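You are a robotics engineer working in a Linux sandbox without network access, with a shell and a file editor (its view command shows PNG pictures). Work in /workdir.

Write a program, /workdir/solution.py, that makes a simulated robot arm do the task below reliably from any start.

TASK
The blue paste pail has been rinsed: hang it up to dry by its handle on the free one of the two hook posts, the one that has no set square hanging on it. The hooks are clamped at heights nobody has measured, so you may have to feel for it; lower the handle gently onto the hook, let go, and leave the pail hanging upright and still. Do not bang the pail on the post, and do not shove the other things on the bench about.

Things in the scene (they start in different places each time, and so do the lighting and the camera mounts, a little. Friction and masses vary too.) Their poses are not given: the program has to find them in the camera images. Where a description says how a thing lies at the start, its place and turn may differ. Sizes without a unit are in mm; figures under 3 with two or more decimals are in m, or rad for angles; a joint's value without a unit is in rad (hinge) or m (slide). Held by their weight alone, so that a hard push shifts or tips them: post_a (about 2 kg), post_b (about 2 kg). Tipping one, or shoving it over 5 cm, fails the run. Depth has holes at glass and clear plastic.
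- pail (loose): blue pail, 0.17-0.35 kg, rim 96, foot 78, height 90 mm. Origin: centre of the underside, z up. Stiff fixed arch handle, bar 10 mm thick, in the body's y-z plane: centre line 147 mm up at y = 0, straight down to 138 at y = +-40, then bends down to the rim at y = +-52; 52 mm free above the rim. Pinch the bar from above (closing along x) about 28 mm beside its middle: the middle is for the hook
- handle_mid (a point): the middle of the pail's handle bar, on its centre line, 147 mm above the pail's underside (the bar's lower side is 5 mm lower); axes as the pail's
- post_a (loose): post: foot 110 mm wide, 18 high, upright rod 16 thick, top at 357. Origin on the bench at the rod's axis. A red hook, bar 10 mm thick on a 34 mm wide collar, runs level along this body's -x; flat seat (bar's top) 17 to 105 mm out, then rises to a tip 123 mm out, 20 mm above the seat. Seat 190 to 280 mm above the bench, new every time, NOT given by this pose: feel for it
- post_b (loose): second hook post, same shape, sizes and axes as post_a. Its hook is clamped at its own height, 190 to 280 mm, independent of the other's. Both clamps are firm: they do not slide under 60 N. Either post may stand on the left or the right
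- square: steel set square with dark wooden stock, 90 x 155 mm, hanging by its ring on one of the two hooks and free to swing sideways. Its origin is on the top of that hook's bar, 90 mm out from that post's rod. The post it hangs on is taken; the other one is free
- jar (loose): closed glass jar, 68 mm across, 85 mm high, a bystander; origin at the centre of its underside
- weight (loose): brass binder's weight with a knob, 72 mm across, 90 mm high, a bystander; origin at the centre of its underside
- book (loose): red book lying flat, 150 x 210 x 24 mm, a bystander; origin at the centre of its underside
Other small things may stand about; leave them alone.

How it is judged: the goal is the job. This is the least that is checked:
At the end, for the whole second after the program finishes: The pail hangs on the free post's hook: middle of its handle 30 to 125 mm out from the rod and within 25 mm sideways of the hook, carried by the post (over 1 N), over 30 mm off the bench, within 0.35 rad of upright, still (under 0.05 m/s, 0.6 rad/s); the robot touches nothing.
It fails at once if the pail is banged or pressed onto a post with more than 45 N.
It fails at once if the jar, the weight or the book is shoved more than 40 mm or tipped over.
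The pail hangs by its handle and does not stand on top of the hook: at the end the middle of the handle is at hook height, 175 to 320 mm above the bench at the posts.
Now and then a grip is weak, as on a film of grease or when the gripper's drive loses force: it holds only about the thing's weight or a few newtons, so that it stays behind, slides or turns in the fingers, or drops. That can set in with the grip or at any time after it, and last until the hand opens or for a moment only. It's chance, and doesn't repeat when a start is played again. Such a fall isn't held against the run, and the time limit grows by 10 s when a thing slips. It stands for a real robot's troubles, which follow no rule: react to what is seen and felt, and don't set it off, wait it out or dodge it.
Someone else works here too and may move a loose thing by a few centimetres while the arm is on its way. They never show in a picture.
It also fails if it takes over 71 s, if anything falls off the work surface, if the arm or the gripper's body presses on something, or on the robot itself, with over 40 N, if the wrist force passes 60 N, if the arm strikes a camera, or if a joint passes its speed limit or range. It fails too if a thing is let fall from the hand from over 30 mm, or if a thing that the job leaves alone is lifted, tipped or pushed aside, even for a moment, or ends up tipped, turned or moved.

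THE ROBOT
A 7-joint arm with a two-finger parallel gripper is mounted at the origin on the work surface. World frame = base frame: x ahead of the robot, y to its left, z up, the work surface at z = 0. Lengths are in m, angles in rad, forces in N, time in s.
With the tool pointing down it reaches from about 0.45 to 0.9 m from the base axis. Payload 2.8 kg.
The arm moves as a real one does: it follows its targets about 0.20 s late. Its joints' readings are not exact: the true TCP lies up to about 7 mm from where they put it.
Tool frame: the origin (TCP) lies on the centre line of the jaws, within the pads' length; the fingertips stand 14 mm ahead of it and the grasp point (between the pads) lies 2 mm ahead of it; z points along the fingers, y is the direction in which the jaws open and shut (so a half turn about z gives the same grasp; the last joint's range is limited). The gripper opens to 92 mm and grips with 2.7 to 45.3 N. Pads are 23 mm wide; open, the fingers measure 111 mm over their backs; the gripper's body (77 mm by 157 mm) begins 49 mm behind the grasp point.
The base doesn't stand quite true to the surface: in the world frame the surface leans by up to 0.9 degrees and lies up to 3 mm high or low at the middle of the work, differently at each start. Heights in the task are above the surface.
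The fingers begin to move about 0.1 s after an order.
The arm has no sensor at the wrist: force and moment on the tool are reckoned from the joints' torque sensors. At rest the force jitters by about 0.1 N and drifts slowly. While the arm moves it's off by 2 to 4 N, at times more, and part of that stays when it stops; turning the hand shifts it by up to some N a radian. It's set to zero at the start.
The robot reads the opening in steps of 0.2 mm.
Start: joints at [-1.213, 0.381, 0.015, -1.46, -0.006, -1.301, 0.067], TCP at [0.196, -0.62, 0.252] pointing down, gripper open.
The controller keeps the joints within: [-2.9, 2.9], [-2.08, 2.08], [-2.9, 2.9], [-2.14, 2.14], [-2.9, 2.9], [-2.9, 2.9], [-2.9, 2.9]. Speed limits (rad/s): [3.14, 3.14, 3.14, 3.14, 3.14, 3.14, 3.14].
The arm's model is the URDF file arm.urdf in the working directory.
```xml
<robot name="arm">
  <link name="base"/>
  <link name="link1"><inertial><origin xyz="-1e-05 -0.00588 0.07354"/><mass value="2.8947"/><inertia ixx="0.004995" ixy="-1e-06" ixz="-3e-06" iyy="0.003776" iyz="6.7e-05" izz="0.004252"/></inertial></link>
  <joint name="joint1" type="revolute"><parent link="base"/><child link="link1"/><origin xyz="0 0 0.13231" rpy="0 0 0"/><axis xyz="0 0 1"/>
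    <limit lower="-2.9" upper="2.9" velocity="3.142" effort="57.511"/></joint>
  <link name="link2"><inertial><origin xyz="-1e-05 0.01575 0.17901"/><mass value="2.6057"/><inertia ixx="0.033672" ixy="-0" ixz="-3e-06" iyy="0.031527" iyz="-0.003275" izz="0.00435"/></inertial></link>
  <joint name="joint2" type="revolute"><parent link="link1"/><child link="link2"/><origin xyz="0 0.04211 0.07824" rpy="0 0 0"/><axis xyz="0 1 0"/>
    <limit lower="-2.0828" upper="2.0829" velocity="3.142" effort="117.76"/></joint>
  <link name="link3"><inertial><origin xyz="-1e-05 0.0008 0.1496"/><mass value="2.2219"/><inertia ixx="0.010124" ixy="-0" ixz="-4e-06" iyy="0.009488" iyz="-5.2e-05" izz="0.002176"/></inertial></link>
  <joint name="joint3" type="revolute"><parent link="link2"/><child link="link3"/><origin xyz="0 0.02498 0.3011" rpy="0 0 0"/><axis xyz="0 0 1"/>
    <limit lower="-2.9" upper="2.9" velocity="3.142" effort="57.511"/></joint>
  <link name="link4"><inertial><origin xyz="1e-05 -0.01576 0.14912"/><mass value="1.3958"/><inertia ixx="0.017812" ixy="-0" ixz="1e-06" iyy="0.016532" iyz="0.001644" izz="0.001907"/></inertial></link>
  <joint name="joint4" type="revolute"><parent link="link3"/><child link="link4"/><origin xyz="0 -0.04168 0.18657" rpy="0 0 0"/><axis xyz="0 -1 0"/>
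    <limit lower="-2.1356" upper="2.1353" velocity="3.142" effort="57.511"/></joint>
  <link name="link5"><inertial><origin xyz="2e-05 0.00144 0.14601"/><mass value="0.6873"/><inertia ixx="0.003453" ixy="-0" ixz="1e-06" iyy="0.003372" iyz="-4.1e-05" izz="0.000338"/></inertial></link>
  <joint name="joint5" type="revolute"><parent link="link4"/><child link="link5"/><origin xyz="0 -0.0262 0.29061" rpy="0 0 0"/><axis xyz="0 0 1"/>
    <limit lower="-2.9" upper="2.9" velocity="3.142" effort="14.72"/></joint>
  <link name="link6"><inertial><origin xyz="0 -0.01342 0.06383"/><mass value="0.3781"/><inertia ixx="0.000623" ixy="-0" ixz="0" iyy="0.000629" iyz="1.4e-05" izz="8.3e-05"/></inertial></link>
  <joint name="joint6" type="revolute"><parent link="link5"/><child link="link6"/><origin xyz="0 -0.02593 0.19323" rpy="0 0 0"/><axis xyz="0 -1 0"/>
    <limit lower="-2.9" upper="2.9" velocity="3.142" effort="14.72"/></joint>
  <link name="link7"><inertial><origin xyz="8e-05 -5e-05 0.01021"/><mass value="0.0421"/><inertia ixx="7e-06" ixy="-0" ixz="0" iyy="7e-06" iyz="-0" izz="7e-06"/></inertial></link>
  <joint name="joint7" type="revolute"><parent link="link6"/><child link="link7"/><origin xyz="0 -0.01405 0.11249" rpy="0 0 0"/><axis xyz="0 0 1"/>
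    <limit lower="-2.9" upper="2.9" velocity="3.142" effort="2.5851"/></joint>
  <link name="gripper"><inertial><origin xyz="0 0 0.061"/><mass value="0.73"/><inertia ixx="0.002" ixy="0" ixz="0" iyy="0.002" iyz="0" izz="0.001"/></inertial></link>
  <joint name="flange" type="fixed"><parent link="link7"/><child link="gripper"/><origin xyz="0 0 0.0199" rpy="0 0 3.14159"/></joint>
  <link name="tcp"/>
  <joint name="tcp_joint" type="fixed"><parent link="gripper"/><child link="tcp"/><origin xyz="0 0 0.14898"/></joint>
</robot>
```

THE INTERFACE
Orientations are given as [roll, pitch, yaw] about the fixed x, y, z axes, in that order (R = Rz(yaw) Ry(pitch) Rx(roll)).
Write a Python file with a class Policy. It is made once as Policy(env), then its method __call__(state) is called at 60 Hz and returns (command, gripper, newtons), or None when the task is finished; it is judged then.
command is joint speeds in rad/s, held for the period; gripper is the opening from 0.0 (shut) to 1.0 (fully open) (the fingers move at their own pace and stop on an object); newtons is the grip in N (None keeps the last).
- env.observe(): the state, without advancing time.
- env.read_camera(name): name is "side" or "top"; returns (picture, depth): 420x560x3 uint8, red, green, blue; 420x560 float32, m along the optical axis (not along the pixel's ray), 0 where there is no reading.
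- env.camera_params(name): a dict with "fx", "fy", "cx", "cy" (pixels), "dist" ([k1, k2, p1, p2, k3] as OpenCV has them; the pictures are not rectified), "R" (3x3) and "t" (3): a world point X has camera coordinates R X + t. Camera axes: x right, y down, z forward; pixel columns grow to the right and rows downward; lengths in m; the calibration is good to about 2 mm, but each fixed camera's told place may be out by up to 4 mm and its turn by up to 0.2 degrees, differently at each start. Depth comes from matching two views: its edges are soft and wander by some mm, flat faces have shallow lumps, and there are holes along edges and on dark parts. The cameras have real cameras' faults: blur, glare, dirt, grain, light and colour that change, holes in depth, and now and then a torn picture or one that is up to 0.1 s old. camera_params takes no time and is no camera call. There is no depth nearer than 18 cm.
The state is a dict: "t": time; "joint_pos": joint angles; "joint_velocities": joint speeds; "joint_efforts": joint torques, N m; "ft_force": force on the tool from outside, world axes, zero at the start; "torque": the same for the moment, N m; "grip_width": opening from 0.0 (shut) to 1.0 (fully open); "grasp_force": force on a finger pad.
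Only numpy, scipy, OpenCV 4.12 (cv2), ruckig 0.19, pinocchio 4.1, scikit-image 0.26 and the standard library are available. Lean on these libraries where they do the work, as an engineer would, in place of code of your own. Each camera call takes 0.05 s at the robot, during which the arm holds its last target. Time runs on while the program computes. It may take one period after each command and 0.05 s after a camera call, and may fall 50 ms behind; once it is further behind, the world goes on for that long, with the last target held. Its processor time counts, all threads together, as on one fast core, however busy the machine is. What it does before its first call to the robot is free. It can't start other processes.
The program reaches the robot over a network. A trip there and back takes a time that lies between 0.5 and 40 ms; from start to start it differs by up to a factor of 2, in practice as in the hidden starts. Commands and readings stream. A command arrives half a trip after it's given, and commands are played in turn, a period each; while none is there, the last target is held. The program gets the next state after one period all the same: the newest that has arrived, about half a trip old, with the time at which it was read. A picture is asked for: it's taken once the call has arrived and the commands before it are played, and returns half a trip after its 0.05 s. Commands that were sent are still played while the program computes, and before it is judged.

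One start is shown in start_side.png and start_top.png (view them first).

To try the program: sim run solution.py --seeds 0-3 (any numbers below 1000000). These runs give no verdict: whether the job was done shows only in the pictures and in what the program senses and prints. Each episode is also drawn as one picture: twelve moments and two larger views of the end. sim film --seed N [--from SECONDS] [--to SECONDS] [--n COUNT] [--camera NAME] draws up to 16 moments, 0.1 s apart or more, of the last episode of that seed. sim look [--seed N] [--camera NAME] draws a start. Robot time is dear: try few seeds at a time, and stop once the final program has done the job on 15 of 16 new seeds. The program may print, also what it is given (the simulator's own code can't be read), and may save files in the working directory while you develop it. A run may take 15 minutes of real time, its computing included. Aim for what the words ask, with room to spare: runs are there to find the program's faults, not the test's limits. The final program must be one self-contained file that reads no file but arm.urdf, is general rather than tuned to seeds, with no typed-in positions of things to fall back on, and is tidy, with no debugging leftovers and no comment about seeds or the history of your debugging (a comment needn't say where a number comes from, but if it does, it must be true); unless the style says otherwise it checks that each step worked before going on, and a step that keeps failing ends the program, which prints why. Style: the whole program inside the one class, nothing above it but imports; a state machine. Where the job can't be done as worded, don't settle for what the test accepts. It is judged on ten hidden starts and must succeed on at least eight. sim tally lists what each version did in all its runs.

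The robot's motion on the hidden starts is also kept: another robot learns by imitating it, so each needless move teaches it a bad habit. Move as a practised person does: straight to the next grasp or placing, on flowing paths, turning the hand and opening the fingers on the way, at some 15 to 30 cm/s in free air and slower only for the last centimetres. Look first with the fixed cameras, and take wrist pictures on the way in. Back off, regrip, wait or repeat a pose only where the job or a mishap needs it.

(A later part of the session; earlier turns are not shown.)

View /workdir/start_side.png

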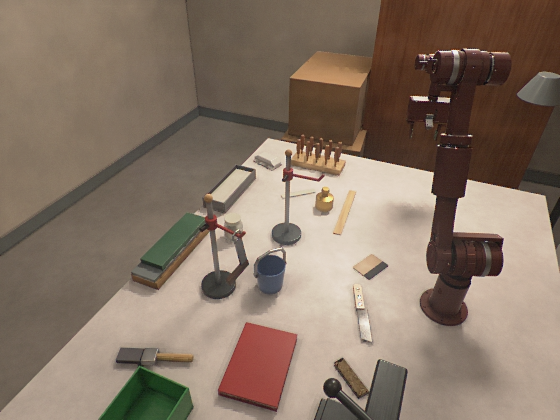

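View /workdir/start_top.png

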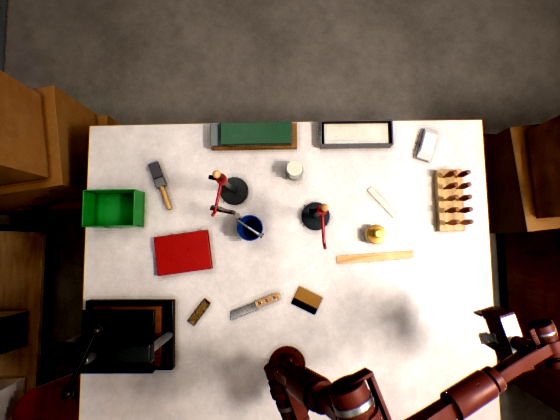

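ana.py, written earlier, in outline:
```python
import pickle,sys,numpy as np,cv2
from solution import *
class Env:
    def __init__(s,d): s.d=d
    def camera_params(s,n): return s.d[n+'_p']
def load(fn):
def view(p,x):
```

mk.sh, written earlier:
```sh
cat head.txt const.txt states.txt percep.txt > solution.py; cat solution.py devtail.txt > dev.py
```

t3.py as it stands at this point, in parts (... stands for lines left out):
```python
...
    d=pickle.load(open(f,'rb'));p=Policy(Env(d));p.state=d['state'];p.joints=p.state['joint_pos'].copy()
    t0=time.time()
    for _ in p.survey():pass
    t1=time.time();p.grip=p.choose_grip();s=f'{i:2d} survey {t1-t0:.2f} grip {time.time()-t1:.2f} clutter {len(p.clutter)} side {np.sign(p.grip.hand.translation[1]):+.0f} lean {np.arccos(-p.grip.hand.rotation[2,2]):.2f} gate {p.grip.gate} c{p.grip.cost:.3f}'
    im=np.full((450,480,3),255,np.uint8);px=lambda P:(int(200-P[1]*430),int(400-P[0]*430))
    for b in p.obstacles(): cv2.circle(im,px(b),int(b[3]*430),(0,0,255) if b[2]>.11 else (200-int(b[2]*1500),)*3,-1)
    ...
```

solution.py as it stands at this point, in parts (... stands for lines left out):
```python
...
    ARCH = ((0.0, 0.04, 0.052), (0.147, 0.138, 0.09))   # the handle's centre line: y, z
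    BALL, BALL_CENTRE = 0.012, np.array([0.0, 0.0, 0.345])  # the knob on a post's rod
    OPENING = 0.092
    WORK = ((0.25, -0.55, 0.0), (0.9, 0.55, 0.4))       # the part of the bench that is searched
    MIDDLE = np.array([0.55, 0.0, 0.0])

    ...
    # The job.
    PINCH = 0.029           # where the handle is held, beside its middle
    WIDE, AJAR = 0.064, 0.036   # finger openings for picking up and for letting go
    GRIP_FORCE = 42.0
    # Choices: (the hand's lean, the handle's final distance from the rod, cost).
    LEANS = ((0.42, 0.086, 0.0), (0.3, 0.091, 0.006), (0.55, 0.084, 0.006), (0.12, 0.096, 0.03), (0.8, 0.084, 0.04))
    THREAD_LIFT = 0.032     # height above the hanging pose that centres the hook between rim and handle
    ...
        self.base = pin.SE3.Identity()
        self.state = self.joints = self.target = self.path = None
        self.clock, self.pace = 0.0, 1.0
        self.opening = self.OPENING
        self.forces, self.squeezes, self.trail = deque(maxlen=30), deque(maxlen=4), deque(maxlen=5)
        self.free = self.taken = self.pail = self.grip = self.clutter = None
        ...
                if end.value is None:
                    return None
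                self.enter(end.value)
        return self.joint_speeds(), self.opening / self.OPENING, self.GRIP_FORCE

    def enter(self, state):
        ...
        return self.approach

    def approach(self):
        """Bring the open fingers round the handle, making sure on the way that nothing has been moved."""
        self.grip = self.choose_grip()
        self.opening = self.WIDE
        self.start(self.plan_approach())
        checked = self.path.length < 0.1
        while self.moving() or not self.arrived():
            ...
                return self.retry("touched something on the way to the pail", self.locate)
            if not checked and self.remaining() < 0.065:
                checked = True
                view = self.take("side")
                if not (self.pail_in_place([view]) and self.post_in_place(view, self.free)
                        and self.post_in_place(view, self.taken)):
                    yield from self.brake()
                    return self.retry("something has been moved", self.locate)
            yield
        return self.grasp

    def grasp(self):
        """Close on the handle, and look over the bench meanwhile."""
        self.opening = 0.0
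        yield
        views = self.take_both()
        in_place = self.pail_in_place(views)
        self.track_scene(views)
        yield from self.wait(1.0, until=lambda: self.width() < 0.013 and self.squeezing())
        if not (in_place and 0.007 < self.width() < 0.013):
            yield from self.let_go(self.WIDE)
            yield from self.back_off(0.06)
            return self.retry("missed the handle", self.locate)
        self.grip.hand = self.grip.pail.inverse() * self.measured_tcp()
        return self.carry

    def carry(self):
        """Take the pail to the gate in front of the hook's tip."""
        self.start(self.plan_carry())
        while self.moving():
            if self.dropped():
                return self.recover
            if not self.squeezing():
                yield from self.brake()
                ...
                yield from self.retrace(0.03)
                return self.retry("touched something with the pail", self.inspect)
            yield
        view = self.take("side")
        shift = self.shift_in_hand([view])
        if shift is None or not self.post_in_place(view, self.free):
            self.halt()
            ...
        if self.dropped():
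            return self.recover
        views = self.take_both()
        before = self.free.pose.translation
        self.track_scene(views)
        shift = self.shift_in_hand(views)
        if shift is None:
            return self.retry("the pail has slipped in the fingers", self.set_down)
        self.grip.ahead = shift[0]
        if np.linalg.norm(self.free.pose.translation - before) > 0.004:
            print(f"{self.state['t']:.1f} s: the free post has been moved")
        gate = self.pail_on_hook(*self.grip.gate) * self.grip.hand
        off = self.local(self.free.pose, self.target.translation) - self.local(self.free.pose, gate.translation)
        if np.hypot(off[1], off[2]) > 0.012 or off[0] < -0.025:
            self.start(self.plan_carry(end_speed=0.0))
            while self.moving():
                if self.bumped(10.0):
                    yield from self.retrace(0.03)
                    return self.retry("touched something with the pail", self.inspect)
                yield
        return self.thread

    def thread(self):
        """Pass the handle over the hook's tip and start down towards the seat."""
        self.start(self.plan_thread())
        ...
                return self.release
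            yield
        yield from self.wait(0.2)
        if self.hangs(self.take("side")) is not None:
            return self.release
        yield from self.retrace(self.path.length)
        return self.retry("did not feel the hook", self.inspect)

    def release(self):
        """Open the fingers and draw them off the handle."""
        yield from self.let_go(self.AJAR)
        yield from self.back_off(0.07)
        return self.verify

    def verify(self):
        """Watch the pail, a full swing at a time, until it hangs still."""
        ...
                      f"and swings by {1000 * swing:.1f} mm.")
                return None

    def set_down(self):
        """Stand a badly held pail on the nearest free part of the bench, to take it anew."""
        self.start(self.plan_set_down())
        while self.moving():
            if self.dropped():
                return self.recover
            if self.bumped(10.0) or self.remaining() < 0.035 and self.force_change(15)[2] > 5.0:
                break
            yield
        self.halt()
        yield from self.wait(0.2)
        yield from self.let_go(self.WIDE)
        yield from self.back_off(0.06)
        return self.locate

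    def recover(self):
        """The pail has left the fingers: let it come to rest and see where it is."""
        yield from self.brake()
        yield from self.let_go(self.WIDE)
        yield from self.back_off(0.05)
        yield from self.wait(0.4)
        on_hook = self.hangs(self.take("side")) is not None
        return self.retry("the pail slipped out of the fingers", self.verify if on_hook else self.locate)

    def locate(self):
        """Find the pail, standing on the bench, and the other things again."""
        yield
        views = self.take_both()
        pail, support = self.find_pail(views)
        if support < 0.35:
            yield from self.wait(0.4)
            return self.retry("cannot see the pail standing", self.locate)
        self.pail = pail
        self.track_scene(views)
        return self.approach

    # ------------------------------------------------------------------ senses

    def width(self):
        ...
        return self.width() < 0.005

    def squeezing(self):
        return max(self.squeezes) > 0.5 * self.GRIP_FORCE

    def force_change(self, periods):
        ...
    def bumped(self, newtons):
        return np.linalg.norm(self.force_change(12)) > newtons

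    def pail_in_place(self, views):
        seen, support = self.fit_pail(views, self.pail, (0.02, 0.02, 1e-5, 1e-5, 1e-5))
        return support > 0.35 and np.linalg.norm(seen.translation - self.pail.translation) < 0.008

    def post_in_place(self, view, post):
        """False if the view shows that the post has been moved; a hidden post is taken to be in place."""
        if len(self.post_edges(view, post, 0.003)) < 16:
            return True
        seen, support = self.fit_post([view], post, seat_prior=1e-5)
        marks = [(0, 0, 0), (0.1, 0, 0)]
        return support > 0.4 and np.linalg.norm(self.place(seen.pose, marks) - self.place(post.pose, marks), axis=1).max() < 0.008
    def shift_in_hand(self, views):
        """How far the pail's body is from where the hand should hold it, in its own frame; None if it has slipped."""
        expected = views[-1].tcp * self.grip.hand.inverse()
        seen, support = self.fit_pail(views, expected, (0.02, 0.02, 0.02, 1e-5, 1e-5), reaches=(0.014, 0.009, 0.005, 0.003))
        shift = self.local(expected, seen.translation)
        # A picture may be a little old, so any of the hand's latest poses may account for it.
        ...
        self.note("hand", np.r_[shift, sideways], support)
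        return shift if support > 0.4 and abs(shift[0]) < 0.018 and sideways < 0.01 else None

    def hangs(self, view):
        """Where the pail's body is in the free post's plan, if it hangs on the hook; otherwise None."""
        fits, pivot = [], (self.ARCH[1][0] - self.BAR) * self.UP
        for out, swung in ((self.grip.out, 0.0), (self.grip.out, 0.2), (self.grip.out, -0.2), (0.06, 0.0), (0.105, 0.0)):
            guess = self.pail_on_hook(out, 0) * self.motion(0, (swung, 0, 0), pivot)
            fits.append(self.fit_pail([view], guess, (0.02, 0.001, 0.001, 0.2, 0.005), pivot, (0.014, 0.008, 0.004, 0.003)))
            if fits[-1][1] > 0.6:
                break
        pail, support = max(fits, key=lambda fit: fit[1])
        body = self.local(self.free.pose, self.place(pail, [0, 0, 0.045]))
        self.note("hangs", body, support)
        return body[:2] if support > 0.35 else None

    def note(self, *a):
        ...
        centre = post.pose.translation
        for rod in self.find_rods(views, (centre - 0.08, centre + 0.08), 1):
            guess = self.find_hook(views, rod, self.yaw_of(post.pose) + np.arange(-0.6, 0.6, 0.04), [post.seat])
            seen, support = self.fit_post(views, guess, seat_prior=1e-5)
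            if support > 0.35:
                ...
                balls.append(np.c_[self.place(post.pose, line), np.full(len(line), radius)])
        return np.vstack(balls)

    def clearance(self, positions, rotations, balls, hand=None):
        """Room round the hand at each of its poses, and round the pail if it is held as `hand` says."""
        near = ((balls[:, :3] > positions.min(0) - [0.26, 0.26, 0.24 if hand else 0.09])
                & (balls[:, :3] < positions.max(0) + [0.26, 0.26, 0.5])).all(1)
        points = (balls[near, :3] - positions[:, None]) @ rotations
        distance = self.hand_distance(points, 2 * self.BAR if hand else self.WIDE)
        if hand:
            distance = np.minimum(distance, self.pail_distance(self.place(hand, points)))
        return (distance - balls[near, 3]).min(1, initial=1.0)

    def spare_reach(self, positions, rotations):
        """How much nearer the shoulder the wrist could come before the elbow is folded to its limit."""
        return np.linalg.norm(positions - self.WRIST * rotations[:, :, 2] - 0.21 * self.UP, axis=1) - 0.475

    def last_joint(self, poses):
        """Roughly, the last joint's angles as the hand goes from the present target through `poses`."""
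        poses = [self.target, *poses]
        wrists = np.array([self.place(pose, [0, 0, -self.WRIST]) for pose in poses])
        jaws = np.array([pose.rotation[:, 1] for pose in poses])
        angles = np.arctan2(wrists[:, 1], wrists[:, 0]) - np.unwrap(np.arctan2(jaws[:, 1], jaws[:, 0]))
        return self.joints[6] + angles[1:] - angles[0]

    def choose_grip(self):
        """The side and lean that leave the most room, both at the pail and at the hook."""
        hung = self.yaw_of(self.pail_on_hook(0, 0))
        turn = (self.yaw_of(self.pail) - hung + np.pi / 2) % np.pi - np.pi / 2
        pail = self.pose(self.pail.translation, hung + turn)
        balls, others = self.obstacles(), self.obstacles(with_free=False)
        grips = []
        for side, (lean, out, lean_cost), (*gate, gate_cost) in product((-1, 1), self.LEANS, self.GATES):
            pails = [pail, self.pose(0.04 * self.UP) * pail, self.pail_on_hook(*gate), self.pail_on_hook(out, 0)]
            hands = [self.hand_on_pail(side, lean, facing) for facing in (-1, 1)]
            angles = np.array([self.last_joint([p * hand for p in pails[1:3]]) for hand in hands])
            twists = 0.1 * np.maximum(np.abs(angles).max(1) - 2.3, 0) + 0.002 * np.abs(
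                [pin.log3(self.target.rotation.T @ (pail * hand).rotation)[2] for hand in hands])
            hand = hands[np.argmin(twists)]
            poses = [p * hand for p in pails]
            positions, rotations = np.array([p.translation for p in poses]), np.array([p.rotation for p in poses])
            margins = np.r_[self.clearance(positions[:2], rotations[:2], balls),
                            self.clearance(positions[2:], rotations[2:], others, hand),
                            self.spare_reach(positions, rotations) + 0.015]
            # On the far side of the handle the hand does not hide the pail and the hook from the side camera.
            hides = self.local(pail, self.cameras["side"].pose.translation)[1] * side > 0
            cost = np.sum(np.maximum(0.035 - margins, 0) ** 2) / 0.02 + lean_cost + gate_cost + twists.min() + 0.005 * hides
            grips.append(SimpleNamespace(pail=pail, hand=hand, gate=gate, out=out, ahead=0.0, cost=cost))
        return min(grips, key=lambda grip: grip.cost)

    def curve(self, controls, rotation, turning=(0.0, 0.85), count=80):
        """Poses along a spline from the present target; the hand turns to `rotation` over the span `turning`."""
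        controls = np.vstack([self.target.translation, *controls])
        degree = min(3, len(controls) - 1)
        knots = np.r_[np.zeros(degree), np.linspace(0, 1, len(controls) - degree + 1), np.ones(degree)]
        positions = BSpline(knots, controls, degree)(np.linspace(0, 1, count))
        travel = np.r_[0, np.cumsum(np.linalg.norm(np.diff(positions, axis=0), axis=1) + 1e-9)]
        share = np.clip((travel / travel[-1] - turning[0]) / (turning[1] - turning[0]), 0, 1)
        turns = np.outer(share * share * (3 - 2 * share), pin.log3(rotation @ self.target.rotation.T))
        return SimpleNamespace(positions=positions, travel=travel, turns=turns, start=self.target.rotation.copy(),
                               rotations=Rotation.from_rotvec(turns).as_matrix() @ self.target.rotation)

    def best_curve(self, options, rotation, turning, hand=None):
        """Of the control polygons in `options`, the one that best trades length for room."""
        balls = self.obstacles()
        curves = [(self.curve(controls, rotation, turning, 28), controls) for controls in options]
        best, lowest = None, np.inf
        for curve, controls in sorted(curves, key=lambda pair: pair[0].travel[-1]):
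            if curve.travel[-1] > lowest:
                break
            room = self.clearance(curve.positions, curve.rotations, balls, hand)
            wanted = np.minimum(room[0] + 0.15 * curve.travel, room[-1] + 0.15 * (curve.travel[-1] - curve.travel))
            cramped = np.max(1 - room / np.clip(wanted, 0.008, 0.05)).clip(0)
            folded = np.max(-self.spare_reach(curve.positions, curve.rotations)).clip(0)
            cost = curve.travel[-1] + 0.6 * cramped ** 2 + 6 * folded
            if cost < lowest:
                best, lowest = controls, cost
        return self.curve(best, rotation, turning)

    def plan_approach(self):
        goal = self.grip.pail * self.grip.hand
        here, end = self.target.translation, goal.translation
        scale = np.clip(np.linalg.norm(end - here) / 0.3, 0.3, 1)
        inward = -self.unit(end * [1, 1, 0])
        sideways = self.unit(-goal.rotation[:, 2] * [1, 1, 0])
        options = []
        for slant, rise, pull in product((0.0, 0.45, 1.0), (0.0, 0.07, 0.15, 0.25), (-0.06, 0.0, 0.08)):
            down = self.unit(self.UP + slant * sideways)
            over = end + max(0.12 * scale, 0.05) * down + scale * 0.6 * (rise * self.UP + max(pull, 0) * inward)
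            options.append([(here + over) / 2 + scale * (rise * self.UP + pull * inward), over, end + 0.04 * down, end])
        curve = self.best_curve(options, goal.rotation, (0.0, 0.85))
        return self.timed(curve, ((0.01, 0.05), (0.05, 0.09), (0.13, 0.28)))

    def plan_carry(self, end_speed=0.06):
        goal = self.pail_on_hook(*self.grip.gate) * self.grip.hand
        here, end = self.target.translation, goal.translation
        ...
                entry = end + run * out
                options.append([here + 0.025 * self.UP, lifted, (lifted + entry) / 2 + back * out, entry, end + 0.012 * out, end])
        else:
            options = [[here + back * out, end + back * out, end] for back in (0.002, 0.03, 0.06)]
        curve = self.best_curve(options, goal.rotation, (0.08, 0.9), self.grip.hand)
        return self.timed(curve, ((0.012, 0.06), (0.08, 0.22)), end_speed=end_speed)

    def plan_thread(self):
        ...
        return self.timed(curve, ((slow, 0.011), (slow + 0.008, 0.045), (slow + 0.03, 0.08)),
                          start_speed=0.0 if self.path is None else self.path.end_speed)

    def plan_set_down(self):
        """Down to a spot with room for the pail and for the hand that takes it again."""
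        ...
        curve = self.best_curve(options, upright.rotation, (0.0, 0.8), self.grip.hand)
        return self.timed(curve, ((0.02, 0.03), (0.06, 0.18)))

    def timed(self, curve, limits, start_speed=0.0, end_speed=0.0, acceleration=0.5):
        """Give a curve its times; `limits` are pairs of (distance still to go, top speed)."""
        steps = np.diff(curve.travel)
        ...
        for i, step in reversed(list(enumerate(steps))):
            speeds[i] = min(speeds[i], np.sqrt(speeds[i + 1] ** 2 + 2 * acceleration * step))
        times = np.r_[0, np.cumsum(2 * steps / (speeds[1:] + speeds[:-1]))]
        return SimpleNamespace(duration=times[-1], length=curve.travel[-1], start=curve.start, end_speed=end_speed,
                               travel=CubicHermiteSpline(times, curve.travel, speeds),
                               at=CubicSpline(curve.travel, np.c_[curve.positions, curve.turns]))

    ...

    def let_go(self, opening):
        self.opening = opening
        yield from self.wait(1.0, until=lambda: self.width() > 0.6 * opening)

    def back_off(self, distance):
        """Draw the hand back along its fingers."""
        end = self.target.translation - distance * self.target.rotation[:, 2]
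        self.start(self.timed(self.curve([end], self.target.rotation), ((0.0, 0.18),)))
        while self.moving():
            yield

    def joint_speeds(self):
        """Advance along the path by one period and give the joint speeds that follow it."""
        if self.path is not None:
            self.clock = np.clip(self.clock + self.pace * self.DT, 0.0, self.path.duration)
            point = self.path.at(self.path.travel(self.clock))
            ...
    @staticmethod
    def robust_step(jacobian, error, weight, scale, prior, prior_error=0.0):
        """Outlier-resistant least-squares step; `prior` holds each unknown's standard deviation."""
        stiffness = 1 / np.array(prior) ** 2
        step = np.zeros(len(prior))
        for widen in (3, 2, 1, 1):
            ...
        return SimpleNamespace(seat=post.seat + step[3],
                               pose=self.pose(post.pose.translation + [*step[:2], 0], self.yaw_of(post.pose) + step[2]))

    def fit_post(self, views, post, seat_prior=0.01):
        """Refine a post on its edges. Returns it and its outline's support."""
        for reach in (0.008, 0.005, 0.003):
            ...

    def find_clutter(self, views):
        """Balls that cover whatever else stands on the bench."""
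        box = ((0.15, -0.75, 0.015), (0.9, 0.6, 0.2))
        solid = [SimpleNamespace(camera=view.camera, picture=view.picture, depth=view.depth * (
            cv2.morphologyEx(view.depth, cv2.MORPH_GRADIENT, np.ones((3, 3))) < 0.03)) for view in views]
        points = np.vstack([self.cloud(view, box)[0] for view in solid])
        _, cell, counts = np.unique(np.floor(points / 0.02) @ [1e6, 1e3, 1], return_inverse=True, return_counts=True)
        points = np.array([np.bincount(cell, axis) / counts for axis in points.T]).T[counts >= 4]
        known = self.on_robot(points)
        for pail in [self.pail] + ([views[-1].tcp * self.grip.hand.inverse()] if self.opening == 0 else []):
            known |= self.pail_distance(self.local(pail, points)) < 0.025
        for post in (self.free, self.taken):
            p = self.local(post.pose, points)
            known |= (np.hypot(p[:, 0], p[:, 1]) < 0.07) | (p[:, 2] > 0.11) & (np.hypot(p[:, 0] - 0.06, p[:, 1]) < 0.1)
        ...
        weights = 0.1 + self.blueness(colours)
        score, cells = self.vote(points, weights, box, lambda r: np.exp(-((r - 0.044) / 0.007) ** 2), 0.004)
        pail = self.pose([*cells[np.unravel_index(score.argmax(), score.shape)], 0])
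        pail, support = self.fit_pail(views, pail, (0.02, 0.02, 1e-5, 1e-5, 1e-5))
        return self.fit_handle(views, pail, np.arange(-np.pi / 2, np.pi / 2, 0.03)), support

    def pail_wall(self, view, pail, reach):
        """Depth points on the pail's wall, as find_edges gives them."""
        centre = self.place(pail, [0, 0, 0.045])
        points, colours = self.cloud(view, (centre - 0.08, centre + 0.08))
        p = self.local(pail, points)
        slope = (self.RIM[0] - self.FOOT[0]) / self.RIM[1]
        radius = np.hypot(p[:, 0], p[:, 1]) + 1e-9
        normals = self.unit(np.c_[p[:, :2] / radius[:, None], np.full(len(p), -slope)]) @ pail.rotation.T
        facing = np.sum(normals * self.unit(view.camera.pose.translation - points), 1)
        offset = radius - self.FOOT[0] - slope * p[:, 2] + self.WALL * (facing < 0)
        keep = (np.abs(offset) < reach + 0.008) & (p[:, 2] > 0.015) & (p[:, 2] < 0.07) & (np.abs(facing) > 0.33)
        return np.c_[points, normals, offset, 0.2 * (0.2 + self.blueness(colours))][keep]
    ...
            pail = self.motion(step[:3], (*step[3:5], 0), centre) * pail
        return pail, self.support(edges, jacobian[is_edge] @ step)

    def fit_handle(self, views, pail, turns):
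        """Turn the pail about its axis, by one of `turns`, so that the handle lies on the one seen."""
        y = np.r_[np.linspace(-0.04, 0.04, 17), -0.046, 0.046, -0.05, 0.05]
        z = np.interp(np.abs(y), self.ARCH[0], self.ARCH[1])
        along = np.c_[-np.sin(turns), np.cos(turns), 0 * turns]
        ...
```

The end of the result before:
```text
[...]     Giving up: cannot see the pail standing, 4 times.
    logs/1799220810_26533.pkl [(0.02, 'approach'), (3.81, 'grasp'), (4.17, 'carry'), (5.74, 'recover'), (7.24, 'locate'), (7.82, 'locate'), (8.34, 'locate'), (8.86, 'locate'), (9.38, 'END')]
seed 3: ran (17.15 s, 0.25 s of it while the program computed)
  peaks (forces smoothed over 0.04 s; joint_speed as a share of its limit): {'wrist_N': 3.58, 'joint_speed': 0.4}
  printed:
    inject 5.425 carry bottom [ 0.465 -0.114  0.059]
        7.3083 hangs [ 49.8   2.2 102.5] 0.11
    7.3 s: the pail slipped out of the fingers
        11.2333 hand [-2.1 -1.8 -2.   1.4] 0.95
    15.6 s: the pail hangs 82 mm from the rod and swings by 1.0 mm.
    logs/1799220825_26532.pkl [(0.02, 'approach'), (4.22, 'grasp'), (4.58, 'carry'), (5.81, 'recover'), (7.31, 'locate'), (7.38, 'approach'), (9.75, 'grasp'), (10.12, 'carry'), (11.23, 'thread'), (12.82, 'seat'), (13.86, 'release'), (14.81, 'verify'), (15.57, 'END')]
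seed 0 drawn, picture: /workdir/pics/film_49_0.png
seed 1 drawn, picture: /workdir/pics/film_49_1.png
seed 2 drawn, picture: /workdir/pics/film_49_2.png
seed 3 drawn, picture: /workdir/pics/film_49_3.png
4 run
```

```bash
cd /workdir; python - <<'E'
import cv2,numpy as np
cv2.imwrite('v.png',np.vstack([cv2.imread(f'pics/film_49_{i}.png')[675:] for i in range(3)]))
E
```

View /workdir/v.png

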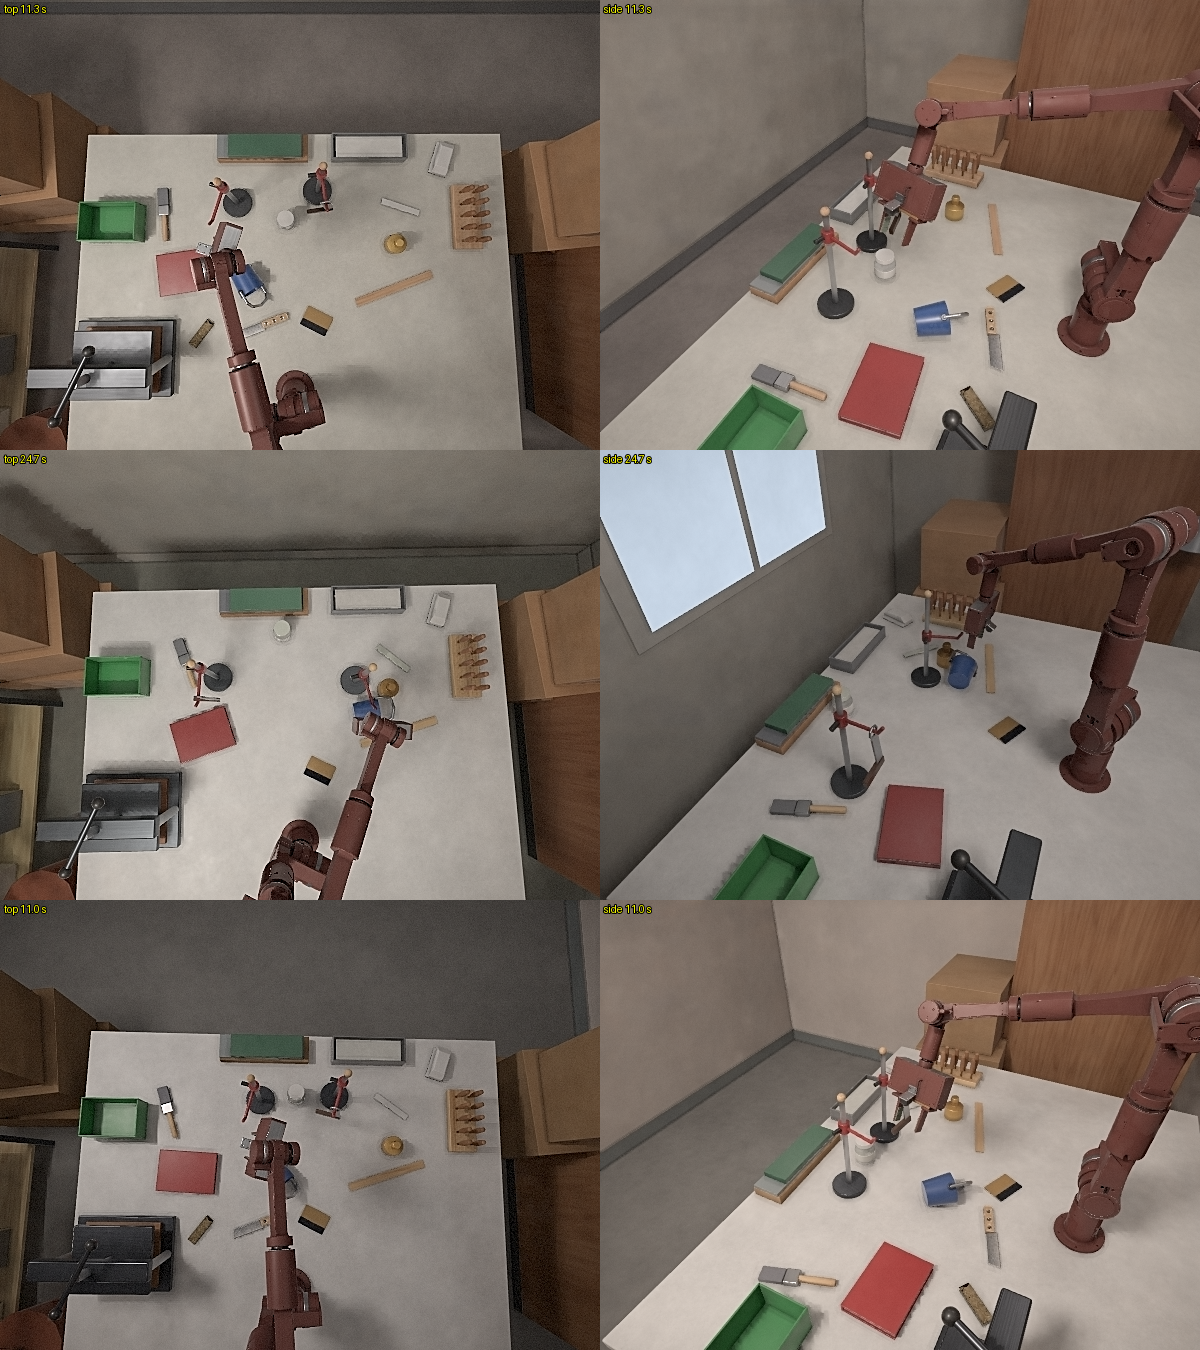

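```bash
cd /workdir; python - <<'E'
s=open('percep.txt').read()
def sub(name,new,nxt):
    global s
    a=s.index('    def '+name+'(');b=s.index(nxt,a);s=s[:a]+new+s[b:]
sub('find_pail','''    def find_pail(self, views, fallen=False):
        """The pail on the bench, and the support for it. After a fall it may stand on the book or lie on its side."""
        box = ((*self.WORK[0][:2], 0.03), (*self.WORK[1][:2], self.RIM[1]))
        points, colours = map(np.vstack, zip(*[self.cloud(view, box) for view in views]))
        blue = self.blueness(colours)
        score, cells = self.vote(points, 0.1 + blue, box, lambda r: np.exp(-((r - 0.044) / 0.007) ** 2), 0.004)
        centre = cells[np.unravel_index(score.argmax(), score.shape)]
        fits = [self.fit_pail(views, self.pose([*centre, 0]), (0.02, 0.02, 0, 0, 0, 0))]
        if fallen and fits[0][1] < 0.7:
            fits.append(self.fit_pail(views, self.pose([*centre, 0.02]), (0.02, 0.02, 0.005, 0.03, 0.03, 0)))
            score, cells = self.vote(points, blue, box, lambda r: 1.0 * (r < 0.05), 0.004)
            centre = cells[np.unravel_index(score.argmax(), score.shape)]
            on_side = self.motion(0, (0, np.pi / 2 - self.TAPER, 0), np.zeros(3)) * self.pose([0, 0, -0.045])
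            guesses = [self.pose([*centre, 0.044], yaw) * on_side for yaw in np.arange(12) * np.pi / 6]
            loose = (0.03, 0.03, 0.002, 0.01, 0.01, 0.5)
            lying = [self.fit_pail(views, guess, loose, (0, 0, 0.045), (0.025, 0.016, 0.009, 0.005)) for guess in guesses]
            fits.append(self.fit_pail(views, max(lying, key=lambda fit: fit[1])[0], loose, (0, 0, 0.045)))
        pail, support = max(fits, key=lambda fit: fit[1])
        return self.fit_handle(views, pail), support

''','    def pail_wall')
s=s.replace("        slope = (self.RIM[0] - self.FOOT[0]) / self.RIM[1]\n","").replace("np.full(len(p), -slope)","np.full(len(p), -self.TAPER)").replace("- slope * p[:, 2]","- self.TAPER * p[:, 2]")
sub('fit_pail','''    def seen_through(self, view, pail):
        """The share of the places inside the pail's body at which the camera sees what lies behind it."""
        points = self.place(pail, np.mgrid[-0.025:0.026:0.0125, -0.025:0.026:0.0125, 0.015:0.076:0.02].reshape(3, -1).T)
        u, v = self.project(view.camera, points)
        depth = cv2.remap(view.depth, u[None], v[None], cv2.INTER_NEAREST)[0]
        seen = self.local(pail, self.place(view.camera.pose, self.local(view.camera.pose, points) * (
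            depth * view.camera.depth_scale / self.local(view.camera.pose, points)[:, 2])[:, None]))
        return np.mean((depth > self.local(view.camera.pose, points)[:, 2]) & (self.pail_distance(seen) > 0.012))

    def fit_pail(self, views, pail, prior, pivot=(0, 0, 0), reaches=(0.009, 0.005, 0.003)):
        """Refine the pail's body on its outline and wall. Returns the pose and the support for it, 0 to 1.

        `prior` gives the standard deviations of its shift and of its turn about `pivot`, in bench axes.
        """
        moved = np.zeros(7)
        for reach in reaches:
            edges = np.vstack([self.find_edges(view, pail, self.cone_outline(
                self.local(pail, view.camera.pose.translation), self.FOOT, self.RIM, 48), self.DARK_BLUE, reach) for view in views])
            rows = np.vstack([edges, *[self.pail_wall(view, pail, reach) for view in views]])
            is_edge = np.arange(len(rows)) < len(edges)
            centre = self.place(pail, pivot)
            # The seventh unknown swells the outline, whose apparent size depends on the light.
            jacobian = np.c_[rows[:, 3:6], np.cross(rows[:, :3] - centre, rows[:, 3:6]), is_edge]
            scale = np.where(is_edge, max(0.0015, reach / 6), 0.004)
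            step = self.robust_step(jacobian, rows[:, 6], rows[:, 7], scale, (*prior, 0.0005), -moved)
            moved[:6] += step[:6]
            pail = self.motion(step[:3], step[3:6], centre) * pail
        return pail, self.support(edges, jacobian[is_edge] @ step) * (1 - self.seen_through(views[-1], pail))

''','    def fit_handle')
s=s.replace('''    def fit_handle(self, views, pail, turns):
        """Turn the pail about its axis, by one of `turns`, so that the handle lies on the one seen."""
''','''    def fit_handle(self, views, pail):
        """Turn the pail about its axis so that the handle lies on the one seen."""
        turns = np.arange(-np.pi / 2, np.pi / 2, 0.03)
''')
s=s.replace("stiffness = 1 / np.array(prior) ** 2","stiffness = 1 / np.maximum(prior, 1e-6) ** 2")
s=s.replace("((0.15, -0.75, 0.015),","((0.15, -0.75, 0.011),")
s=s.replace('''        for pail in [self.pail] + ([views[-1].tcp * self.grip.hand.inverse()] if self.opening == 0 else []):
            known |= self.pail_distance(self.local(pail, points)) < 0.025
''','''        known |= self.pail_distance(self.local(self.pail, points)) < 0.025
''').replace("        known = self.on_robot(points)\n        known |= self.pail_distance(self.local(self.pail, points)) < 0.025","        known = self.on_robot(points) | (self.pail_distance(self.local(self.pail, points)) < 0.025)")
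open('percep.txt','w').write(s)

s=open('states.txt').read()
s=s.replace("seat_prior=1e-5","seat_prior=0").replace("(0.02, 0.02, 1e-5, 1e-5, 1e-5)","(0.02, 0.02, 0, 0, 0, 0)").replace("(0.02, 0.02, 0.02, 1e-5, 1e-5)","(0.02, 0.02, 0.02, 0, 0, 0)").replace("(0.02, 0.001, 0.001, 0.2, 0.005)","(0.02, 0.001, 0.001, 0.2, 0.005, 0)")
s=s.replace('''        self.grip = self.choose_grip()
        self.opening = self.WIDE
''','''        self.grip = self.choose_grip() if self.tilt_of(self.pail) < 0.5 else self.choose_righting_grip()
        self.opening, self.newtons = self.grip.opening, self.grip.newtons
''').replace("Bring the open fingers round the handle,","Bring the open fingers to the pail,")
sub('grasp','''    def grasp(self):
        """Close the fingers, and look over the bench meanwhile."""
        def holding():
            return abs(self.width() - self.grip.width) < 0.003 + 0.05 * self.grip.width

        self.opening = 0.0
        yield
        views = self.take_both()
        in_place = self.pail_in_place(views)
        self.track_scene(views)
        yield from self.wait(1.0, until=lambda: self.dropped() or holding() and self.squeezing())
        if not (in_place and holding()):
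            yield from self.let_go(self.grip.opening)
            yield from self.back_off(0.06)
            return self.retry("missed the pail", self.locate)
        if self.tilt_of(self.pail) > 0.5:
            return self.stand_up
        self.grip.hand = self.grip.pail.inverse() * self.measured_tcp()
        return self.carry

''','    def carry')
s=s.replace('''        before = self.free.pose.translation
        self.track_scene(views)
''','''        self.pail = views[-1].tcp * self.grip.hand.inverse()
        self.track_scene(views)
''')
a=s.index("        if np.linalg.norm(self.free.pose.translation - before)");b=s.index("    def thread")
s=s[:a]+'''        gate = self.pail_on_hook(*self.grip.gate) * self.grip.hand
        off = (self.target.translation - gate.translation) @ self.free.pose.rotation
        if np.hypot(off[1], off[2]) > 0.008 or abs(off[0]) > 0.02:
            return self.retry("the pail is not in front of the hook", self.carry)
        return self.thread

'''+s[b:]
s=s.replace('''        if self.hangs(self.take("side")) is not None:
            return self.release''','''        view = self.take("side")
        if self.post_in_place(view, self.free) and self.hangs(view) is not None:
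            return self.release''')
sub('set_down','''    def set_down(self):
        """Stand a badly held pail on the nearest free part of the bench, to take it anew."""
        held = self.target * self.grip.hand.inverse()
        spot = self.pose(self.grip.pail.translation, self.yaw_of(held))
        if np.linalg.norm((spot.translation - held.translation)[:2]) > 0.03:
            spot = self.find_spot(self.pose([*held.translation[:2], 0], self.yaw_of(held)), self.grip.hand, [0.0])
        return (yield from self.put_down([], spot, self.grip.hand))

    def stand_up(self):
        """Raise a pail that lay on its side and stand it on a free part of the bench."""
        spot = self.find_spot(self.grip.pail, self.grip.standing, (0.0, 0.8, -0.8, 1.6, -1.6))
        return (yield from self.put_down(self.grip.via, spot, self.grip.standing))

    def put_down(self, via, spot, hand):
        self.start(self.plan_put_down(via, spot, hand))
        while self.moving():
            if self.dropped():
                return self.recover
            if self.bumped(12.0) or self.remaining() < 0.025 and self.force_change(15)[2] > 5.0:
                break
            yield
        self.halt()
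        yield from self.wait(0.2)
        yield from self.let_go(self.grip.opening)
        yield from self.back_off(0.06)
        return self.retry("the pail was put down to be taken anew", self.locate)

''','    def recover')
s=s.replace('''        yield from self.let_go(self.WIDE)
        yield from self.back_off(0.05)
        yield from self.wait(0.4)
''','''        yield from self.let_go(self.AJAR)
        yield from self.back_off(0.05)
        yield from self.wait(0.3)
''')
sub('locate','''    def locate(self):
        """Find the pail, at rest on the bench, and the other things again."""
        yield
        views = self.take_both()
        self.pail, support = self.find_pail(views, fallen=True)
        yield
        if support < 0.35 or not self.pail_in_place([self.take("side")], 0.005):
            yield from self.wait(1.0)
            return self.retry("cannot see the pail at rest on the bench", self.locate)
        self.track_scene(views)
        return self.approach

''','    # ------------------------------------------------------------------ senses')
s=s.replace("def pail_in_place(self, views):","def pail_in_place(self, views, tolerance=0.008):").replace("return support > 0.35 and np.linalg.norm(seen.translation - self.pail.translation) < 0.008","return support > 0.3 and np.linalg.norm(seen.translation - self.pail.translation) < tolerance")
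s=s.replace("0.5 * self.GRIP_FORCE","0.5 * self.newtons")
s=s.replace("return body[:2] if support > 0.35 else None","return body[:2] if support > 0.25 else None")
sub('clearance','''    def clearance(self, positions, rotations, balls, hand=None):
        """Room round the hand at each of its poses, and round the pail if it is held as `hand` says."""
        near = ((balls[:, :3] > positions.min(0) - [0.3, 0.3, 0.24 if hand else 0.09])
                & (balls[:, :3] < positions.max(0) + [0.3, 0.3, 0.5])).all(1)
        points = (balls[near, :3] - positions[:, None]) @ rotations
        distance = self.hand_distance(points, self.grip.width if hand and self.grip else self.WIDE)
        if hand:
            distance = np.minimum(distance, self.pail_distance(self.place(hand, points)))
        return (distance - balls[near, 3]).min(1, initial=1.0)

    def cramp(self, positions, rotations, balls, hand=None):
        """The cost, at each of the hand's poses, of a lack of room and of reach."""
        margins = [self.clearance(positions, rotations, balls, hand), self.spare_reach(positions, rotations) + 0.015]
        return np.sum(np.maximum(0.035 - np.array(margins), 0) ** 2, 0) / 0.02

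    @staticmethod
    def stacked(poses):
        return np.array([pose.translation for pose in poses]), np.array([pose.rotation for pose in poses])

''','    def spare_reach')
s=s.replace("self.grip.width if hand and self.grip else self.WIDE","2 * self.BAR if hand else self.WIDE")
sub('last_joint','''    def twist(self, poses):
        """The cost of turning the last joint far, and near its limits, as the hand goes on through `poses`."""
        poses = [self.target, *poses]
        wrists = np.array([self.place(pose, [0, 0, -self.WRIST]) for pose in poses])
        jaws = np.array([pose.rotation[:, 1] for pose in poses])
        headings = np.unwrap(np.arctan2(jaws[:, 1], jaws[:, 0]))
        angles = np.arctan2(wrists[:, 1], wrists[:, 0]) - headings
        angles += self.joints[6] - angles[0]
        return 0.1 * max(np.abs(angles[1:]).max() - 2.3, 0) + 0.002 * np.abs(np.diff(headings)).sum()

''','    def choose_grip')
sub('choose_grip','''    def choose_grip(self):
        """The pinch on the handle that leaves the most room, both at the pail and at the hook."""
        hung = self.yaw_of(self.pail_on_hook(0, 0))
        turn = (self.yaw_of(self.pail) - hung + np.pi / 2) % np.pi - np.pi / 2
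        pail = self.pose(self.pail.translation, hung + turn)
        balls, others = self.obstacles(), self.obstacles(with_free=False)
        grips = []
        for side, (lean, out, lean_cost), (*gate, gate_cost) in product((-1, 1), self.LEANS, self.GATES):
            pails = [pail, self.pose(0.04 * self.UP) * pail, self.pail_on_hook(*gate), self.pail_on_hook(out, 0)]
            hands = [self.hand_on_pail(side, lean, facing) for facing in (-1, 1)]
            twists = [self.twist([p * hand for p in pails[1:3]]) for hand in hands]
            hand = hands[np.argmin(twists)]
            poses = [p * hand for p in pails]
            cramp = self.cramp(*self.stacked(poses[:2]), balls).sum() + self.cramp(*self.stacked(poses[2:]), others, hand).sum()
            # On the far side of the handle the hand does not hide the pail and the hook from the side camera.
            hides = self.local(pail, self.cameras["side"].pose.translation)[1] * side > 0
            grips.append(SimpleNamespace(pail=pail, hand=hand, opening=self.WIDE, width=2 * self.BAR, newtons=self.FIRM,
                                         gate=gate, out=out, cost=cramp + min(twists) + lean_cost + gate_cost + 0.005 * hides))
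        return min(grips, key=lambda grip: grip.cost)

    def choose_righting_grip(self):
        """A grip from which a lying pail can be stood up; `standing` is the hand's last pose, beside the stood pail.

        Pinched lightly by the handle, the pail swings upright as it is lifted. Where the handle is out of
        reach, it is held by the foot and turned past the point of balance.
        """
        def turned(pitch, lean, yaw):
            return pin.exp3(np.array([0, pitch, 0.0])) @ pin.exp3(np.array([lean, 0, 0.0])) @ pin.rpy.rpyToMatrix(np.pi, 0, yaw)

        axis = self.pail.rotation[:, 2]
        ground = self.pose([*self.pail.translation[:2], 0], np.arctan2(axis[1], axis[0]))
        handle, foot = self.local(ground, self.place(self.pail, [(0, 0, self.ARCH[1][0] - 0.001), (0, 0, 0.011)]))
        grips = []
        for pitch, lean, yaw in product((0.0, 0.35, 0.7), (0.0, 0.35, -0.35, 0.7, -0.7), (np.pi / 2, -np.pi / 2)):
            hand = pin.SE3(turned(pitch, lean, yaw), handle)
            askew = abs((ground * hand).rotation[:, 2] @ self.pail.rotation[:, 1])
            grips.append(SimpleNamespace(
                hand=hand, standing=pin.SE3(turned(0, 0, yaw), self.ARCH[1][0] * self.UP), opening=0.042, width=0.0115,
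                newtons=self.LIGHT, via=self.place(ground, [handle + [-0.02, 0, 0.1], (0.03, 0, 0.185)]),
                cost=0.004 * abs(pitch - 0.35) + 0.03 * askew ** 2))
        for lean in (0.0, 0.3, -0.3):
            rotation = turned(-0.1, lean, np.pi)
            grips.append(SimpleNamespace(
                hand=pin.SE3(rotation, foot - 0.006 * rotation[:, 2]), opening=self.OPENING, width=0.082, newtons=self.FIRM,
                standing=pin.SE3(turned(-1.17, 0, np.pi), np.array([0.0, 0.0, 0.027])),
                via=self.place(ground, [foot + 0.07 * self.UP]), cost=0.04 + 0.01 * abs(lean)))
        poses = [ground * grip.hand for grip in grips]
        for grip, pose, cramp in zip(grips, poses, self.cramp(*self.stacked(poses), self.obstacles())):
            grip.pail, grip.cost = ground, grip.cost + cramp + self.twist([pose])
        return min(grips, key=lambda grip: grip.cost)

    def find_spot(self, near, hand, turns):
        """A pose for the standing pail, close to `near`, with room for `hand` and for the hand that takes it again."""
        steps = np.arange(-0.15, 0.151, 0.03)
        shifts = np.array([(x, y, 0) for x in steps for y in steps])
        balls, again = self.obstacles(), self.hand_on_pail(0, 0, 1)
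        options = []
        for turn in turns:
            pail = near * self.pose([0, 0, 0], turn)
            cost = 0.2 * np.linalg.norm(shifts, axis=1) + 0.01 * abs(turn) + self.twist([pail * hand])
            for pose, held in ((pail * hand, None), (pail * again, again)):
                cost = cost + self.cramp(pose.translation + shifts, np.tile(pose.rotation, (len(shifts), 1, 1)), balls, held)
            options.append((cost.min(), self.pose(shifts[cost.argmin()]) * pail))
        return min(options, key=lambda option: option[0])[1]

''','    def curve(')
s=s.replace('''            down = self.unit(self.UP + slant * sideways)
''','''            down = self.UP + slant * sideways
            down = self.unit(down - jaws * (down @ jaws))
''').replace("        sideways = self.unit(-goal.rotation[:, 2] * [1, 1, 0])\n","        sideways, jaws = self.unit(-goal.rotation[:, 2] * [1, 1, 0]), goal.rotation[:, 1]\n")
s=s.replace("def plan_carry(self, end_speed=0.06):","def plan_carry(self):").replace("(0.08, 0.22)), end_speed=end_speed)","(0.08, 0.22)), end_speed=0.06)").replace("for back in (0.002, 0.03, 0.06)]","for back in (0.015, 0.04, 0.07)]").replace("end_speed=end_speed,\n","end_speed=speeds[-1],\n")
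sub('plan_set_down','''    def plan_put_down(self, via, spot, hand):
        goal = spot * hand
        here, end = via[-1] if len(via) else self.target.translation, goal.translation
        out = self.free.pose.rotation[:, 0]
        over = end + max(0.7 * (here[2] - end[2]), 0.002) * self.UP
        options = [[*via, (here + over) / 2 + back * out + rise * self.UP, over, end - 0.004 * self.UP]
                   for back, rise in product((0.0, 0.05, 0.1), (0.0, 0.06))]
        curve = self.best_curve(options, goal.rotation, (0.0, 0.8), hand)
        return self.timed(curve, ((0.015, 0.03), (0.05, 0.15)))

''','    def timed(')
s=s.replace("until=lambda: self.width() > 0.6 * opening)","until=lambda: self.width() > min(opening - 0.003, self.grip.width + 0.012))")
sub('back_off','''    def back_off(self, distance):
        """Draw the hand back along its fingers, and on up if it would still be lower than the pail's handle."""
        end = self.target.translation - distance * self.target.rotation[:, 2]
        rise = [[*end[:2], 0.2]] if end[2] < 0.17 else []
        curve = self.curve([end] * (1 + len(rise)) + rise, self.target.rotation)
        self.start(self.timed(curve, ((0.0, 0.18),)))
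        while self.moving():
            yield

''','    def joint_speeds')
s=s.replace('''    def hangs(self, view):
        """Where the pail's body is in the free post's plan, if it hangs on the hook; otherwise None."""
''','''    def hangs(self, view):
        """Where the pail's body is in the free post's plan, if it hangs on the hook; otherwise None."""
''').replace("((self.grip.out, 0.0), (self.grip.out, 0.2), (self.grip.out, -0.2), (0.06, 0.0), (0.105, 0.0))","((0.088, 0.0), (0.088, 0.2), (0.088, -0.2), (0.06, 0.0), (0.105, 0.0))")
open('states.txt','w').write(s)
s=open('const.txt').read()
s=s.replace("    GRIP_FORCE = 42.0\n","    FIRM, LIGHT = 42.0, 7.0     # grips, N\n").replace("self.opening = self.OPENING","self.opening, self.newtons = self.OPENING, self.FIRM").replace("self.GRIP_FORCE","self.newtons")
s=s.replace("    WALL =","    TAPER = (RIM[0] - FOOT[0]) / RIM[1]\n    WALL =").replace("WORK = ((0.25,","WORK = ((0.2,")
open('const.txt','w').write(s)
E
sh mk.sh; python t3.py | cut -c1-150; cat > t8.py <<'E'
from ana import *
import time
r=[]
for fn in sys.argv[1:]:
    d,p=load(fn);X=[x for x in d['pics'] if x[1]=='locate'][:2]
    if not X: continue
    V=[view(p,x) for x in X];t=time.time();pl,s=p.find_pail(V,True);print(fn,pl.translation*1e3,p.tilt_of(pl),s,time.time()-t)
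    r.append(np.vstack([overlay(p,v,pl,4,50) for v in V]))
    if p.tilt_of(pl)>.5:
        p.pail=pl;p.joints=p.state['joint_pos'];p.target=p.measured_tcp();p.track_scene(V);p.grip=g=p.choose_righting_grip();t=time.time()
        print('  grip',g.opening,round(g.cost,3),(g.pail*g.hand).translation*1e3,(g.pail*g.hand).rotation[:,2]*100)
        def sim(path,hand=None):
            p.start(path);P=[];Q=[];E=[]
            while p.moving(): p.joint_speeds();P.append(p.tcp_at(p.joints).copy());Q.append(p.joints);E.append(np.linalg.norm(pin.log3(P[-1].rotation.T@p.target.rotation)))
            print('   ',round(path.duration,1),'clr',p.clearance(*p.stacked(P),p.obstacles(),hand).min().round(3),'qmax',np.abs(Q).max(0),'err',round(max(E),3))
        sim(p.plan_approach());sp=p.find_spot(g.pail,g.standing,(0,.8,-.8,1.6,-1.6));print('   spot',sp.translation*1e3,p.yaw_of(sp)-p.yaw_of(g.pail));sim(p.plan_put_down(g.via,sp,g.standing))
cv2.imwrite('v.png',np.hstack(r))
E
python t8.py logs/*
```

View /workdir/v.png

```text
logs/1799220810_26533.pkl [452.3  92.   37.4] 1.479640300901148 0.8095238095238095 0.2715904712677002
  grip 0.042 0.025 [339.1   0.8  50.7] [-40.4  50.2 -76.5]
    2.5 clr 0.049 qmax [0.2 0.4 0.  2.1 0.5 1.5 1.8] err 0.0
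   spot [452.3  92.    0. ] 0.0
    2.5 clr 0.049 qmax [0.3 0.4 0.  2.1 0.4 1.3 1.2] err 0.0
logs/1799220811_26535.pkl [428.  197.9  39. ] 1.4730841789360618 0.7798165137614679 0.2974090576171875
  grip 0.092 0.045 [419.3 192.4  46. ] [ -8.5  -5.3 -99.5]
    3.7 clr 0.042 qmax [0.5 0.3 0.  2.1 0.4 1.3 2.1] err 0.0
   spot [428.  167.9   0. ] 5.483185307179586
    2.9 clr -0.027 qmax [0.5 0.9 0.  2.1 0.4 1.9 0.3] err 0.0
logs/1799220825_26532.pkl [ 444.8 -186.1   -0. ] 0.0 0.8617021276595744 0.03534221649169922
logs/1799220837_26530.pkl [ 442.4 -203.9   37.2] 1.462437637452733 0.7441860465116279 0.2817237377166748
  grip 0.042 0.003 [ 457.1 -348.3   53. ] [ -3.5  34.1 -93.9]
    2.7 clr 0.034 qmax [0.7 0.6 0.  1.6 0.2 1.5 0.9] err 0.0
   spot [ 442.4 -113.9    0. ] 0.0
    3.1 clr -0.006 qmax [0.7 0.6 0.  2.  0.2 1.2 0.9] err 0.0
Traceback (most recent call last):
  File "/workdir/t3.py", line 22, in <module>
    t1=time.time();p.start(plan());t1=time.time()-t1;P=[];R=[];Q=[];E=[];V=[]
                           ~~~~^^
  File "/workdir/solution.py", line 584, in plan_thread
    out = self.grip.out + np.clip(self.grip.ahead, -0.008, 0.008)
                                  ^^^^^^^^^^^^^^^
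AttributeError: 'types.SimpleNamespace' object has no attribute 'ahead'
```

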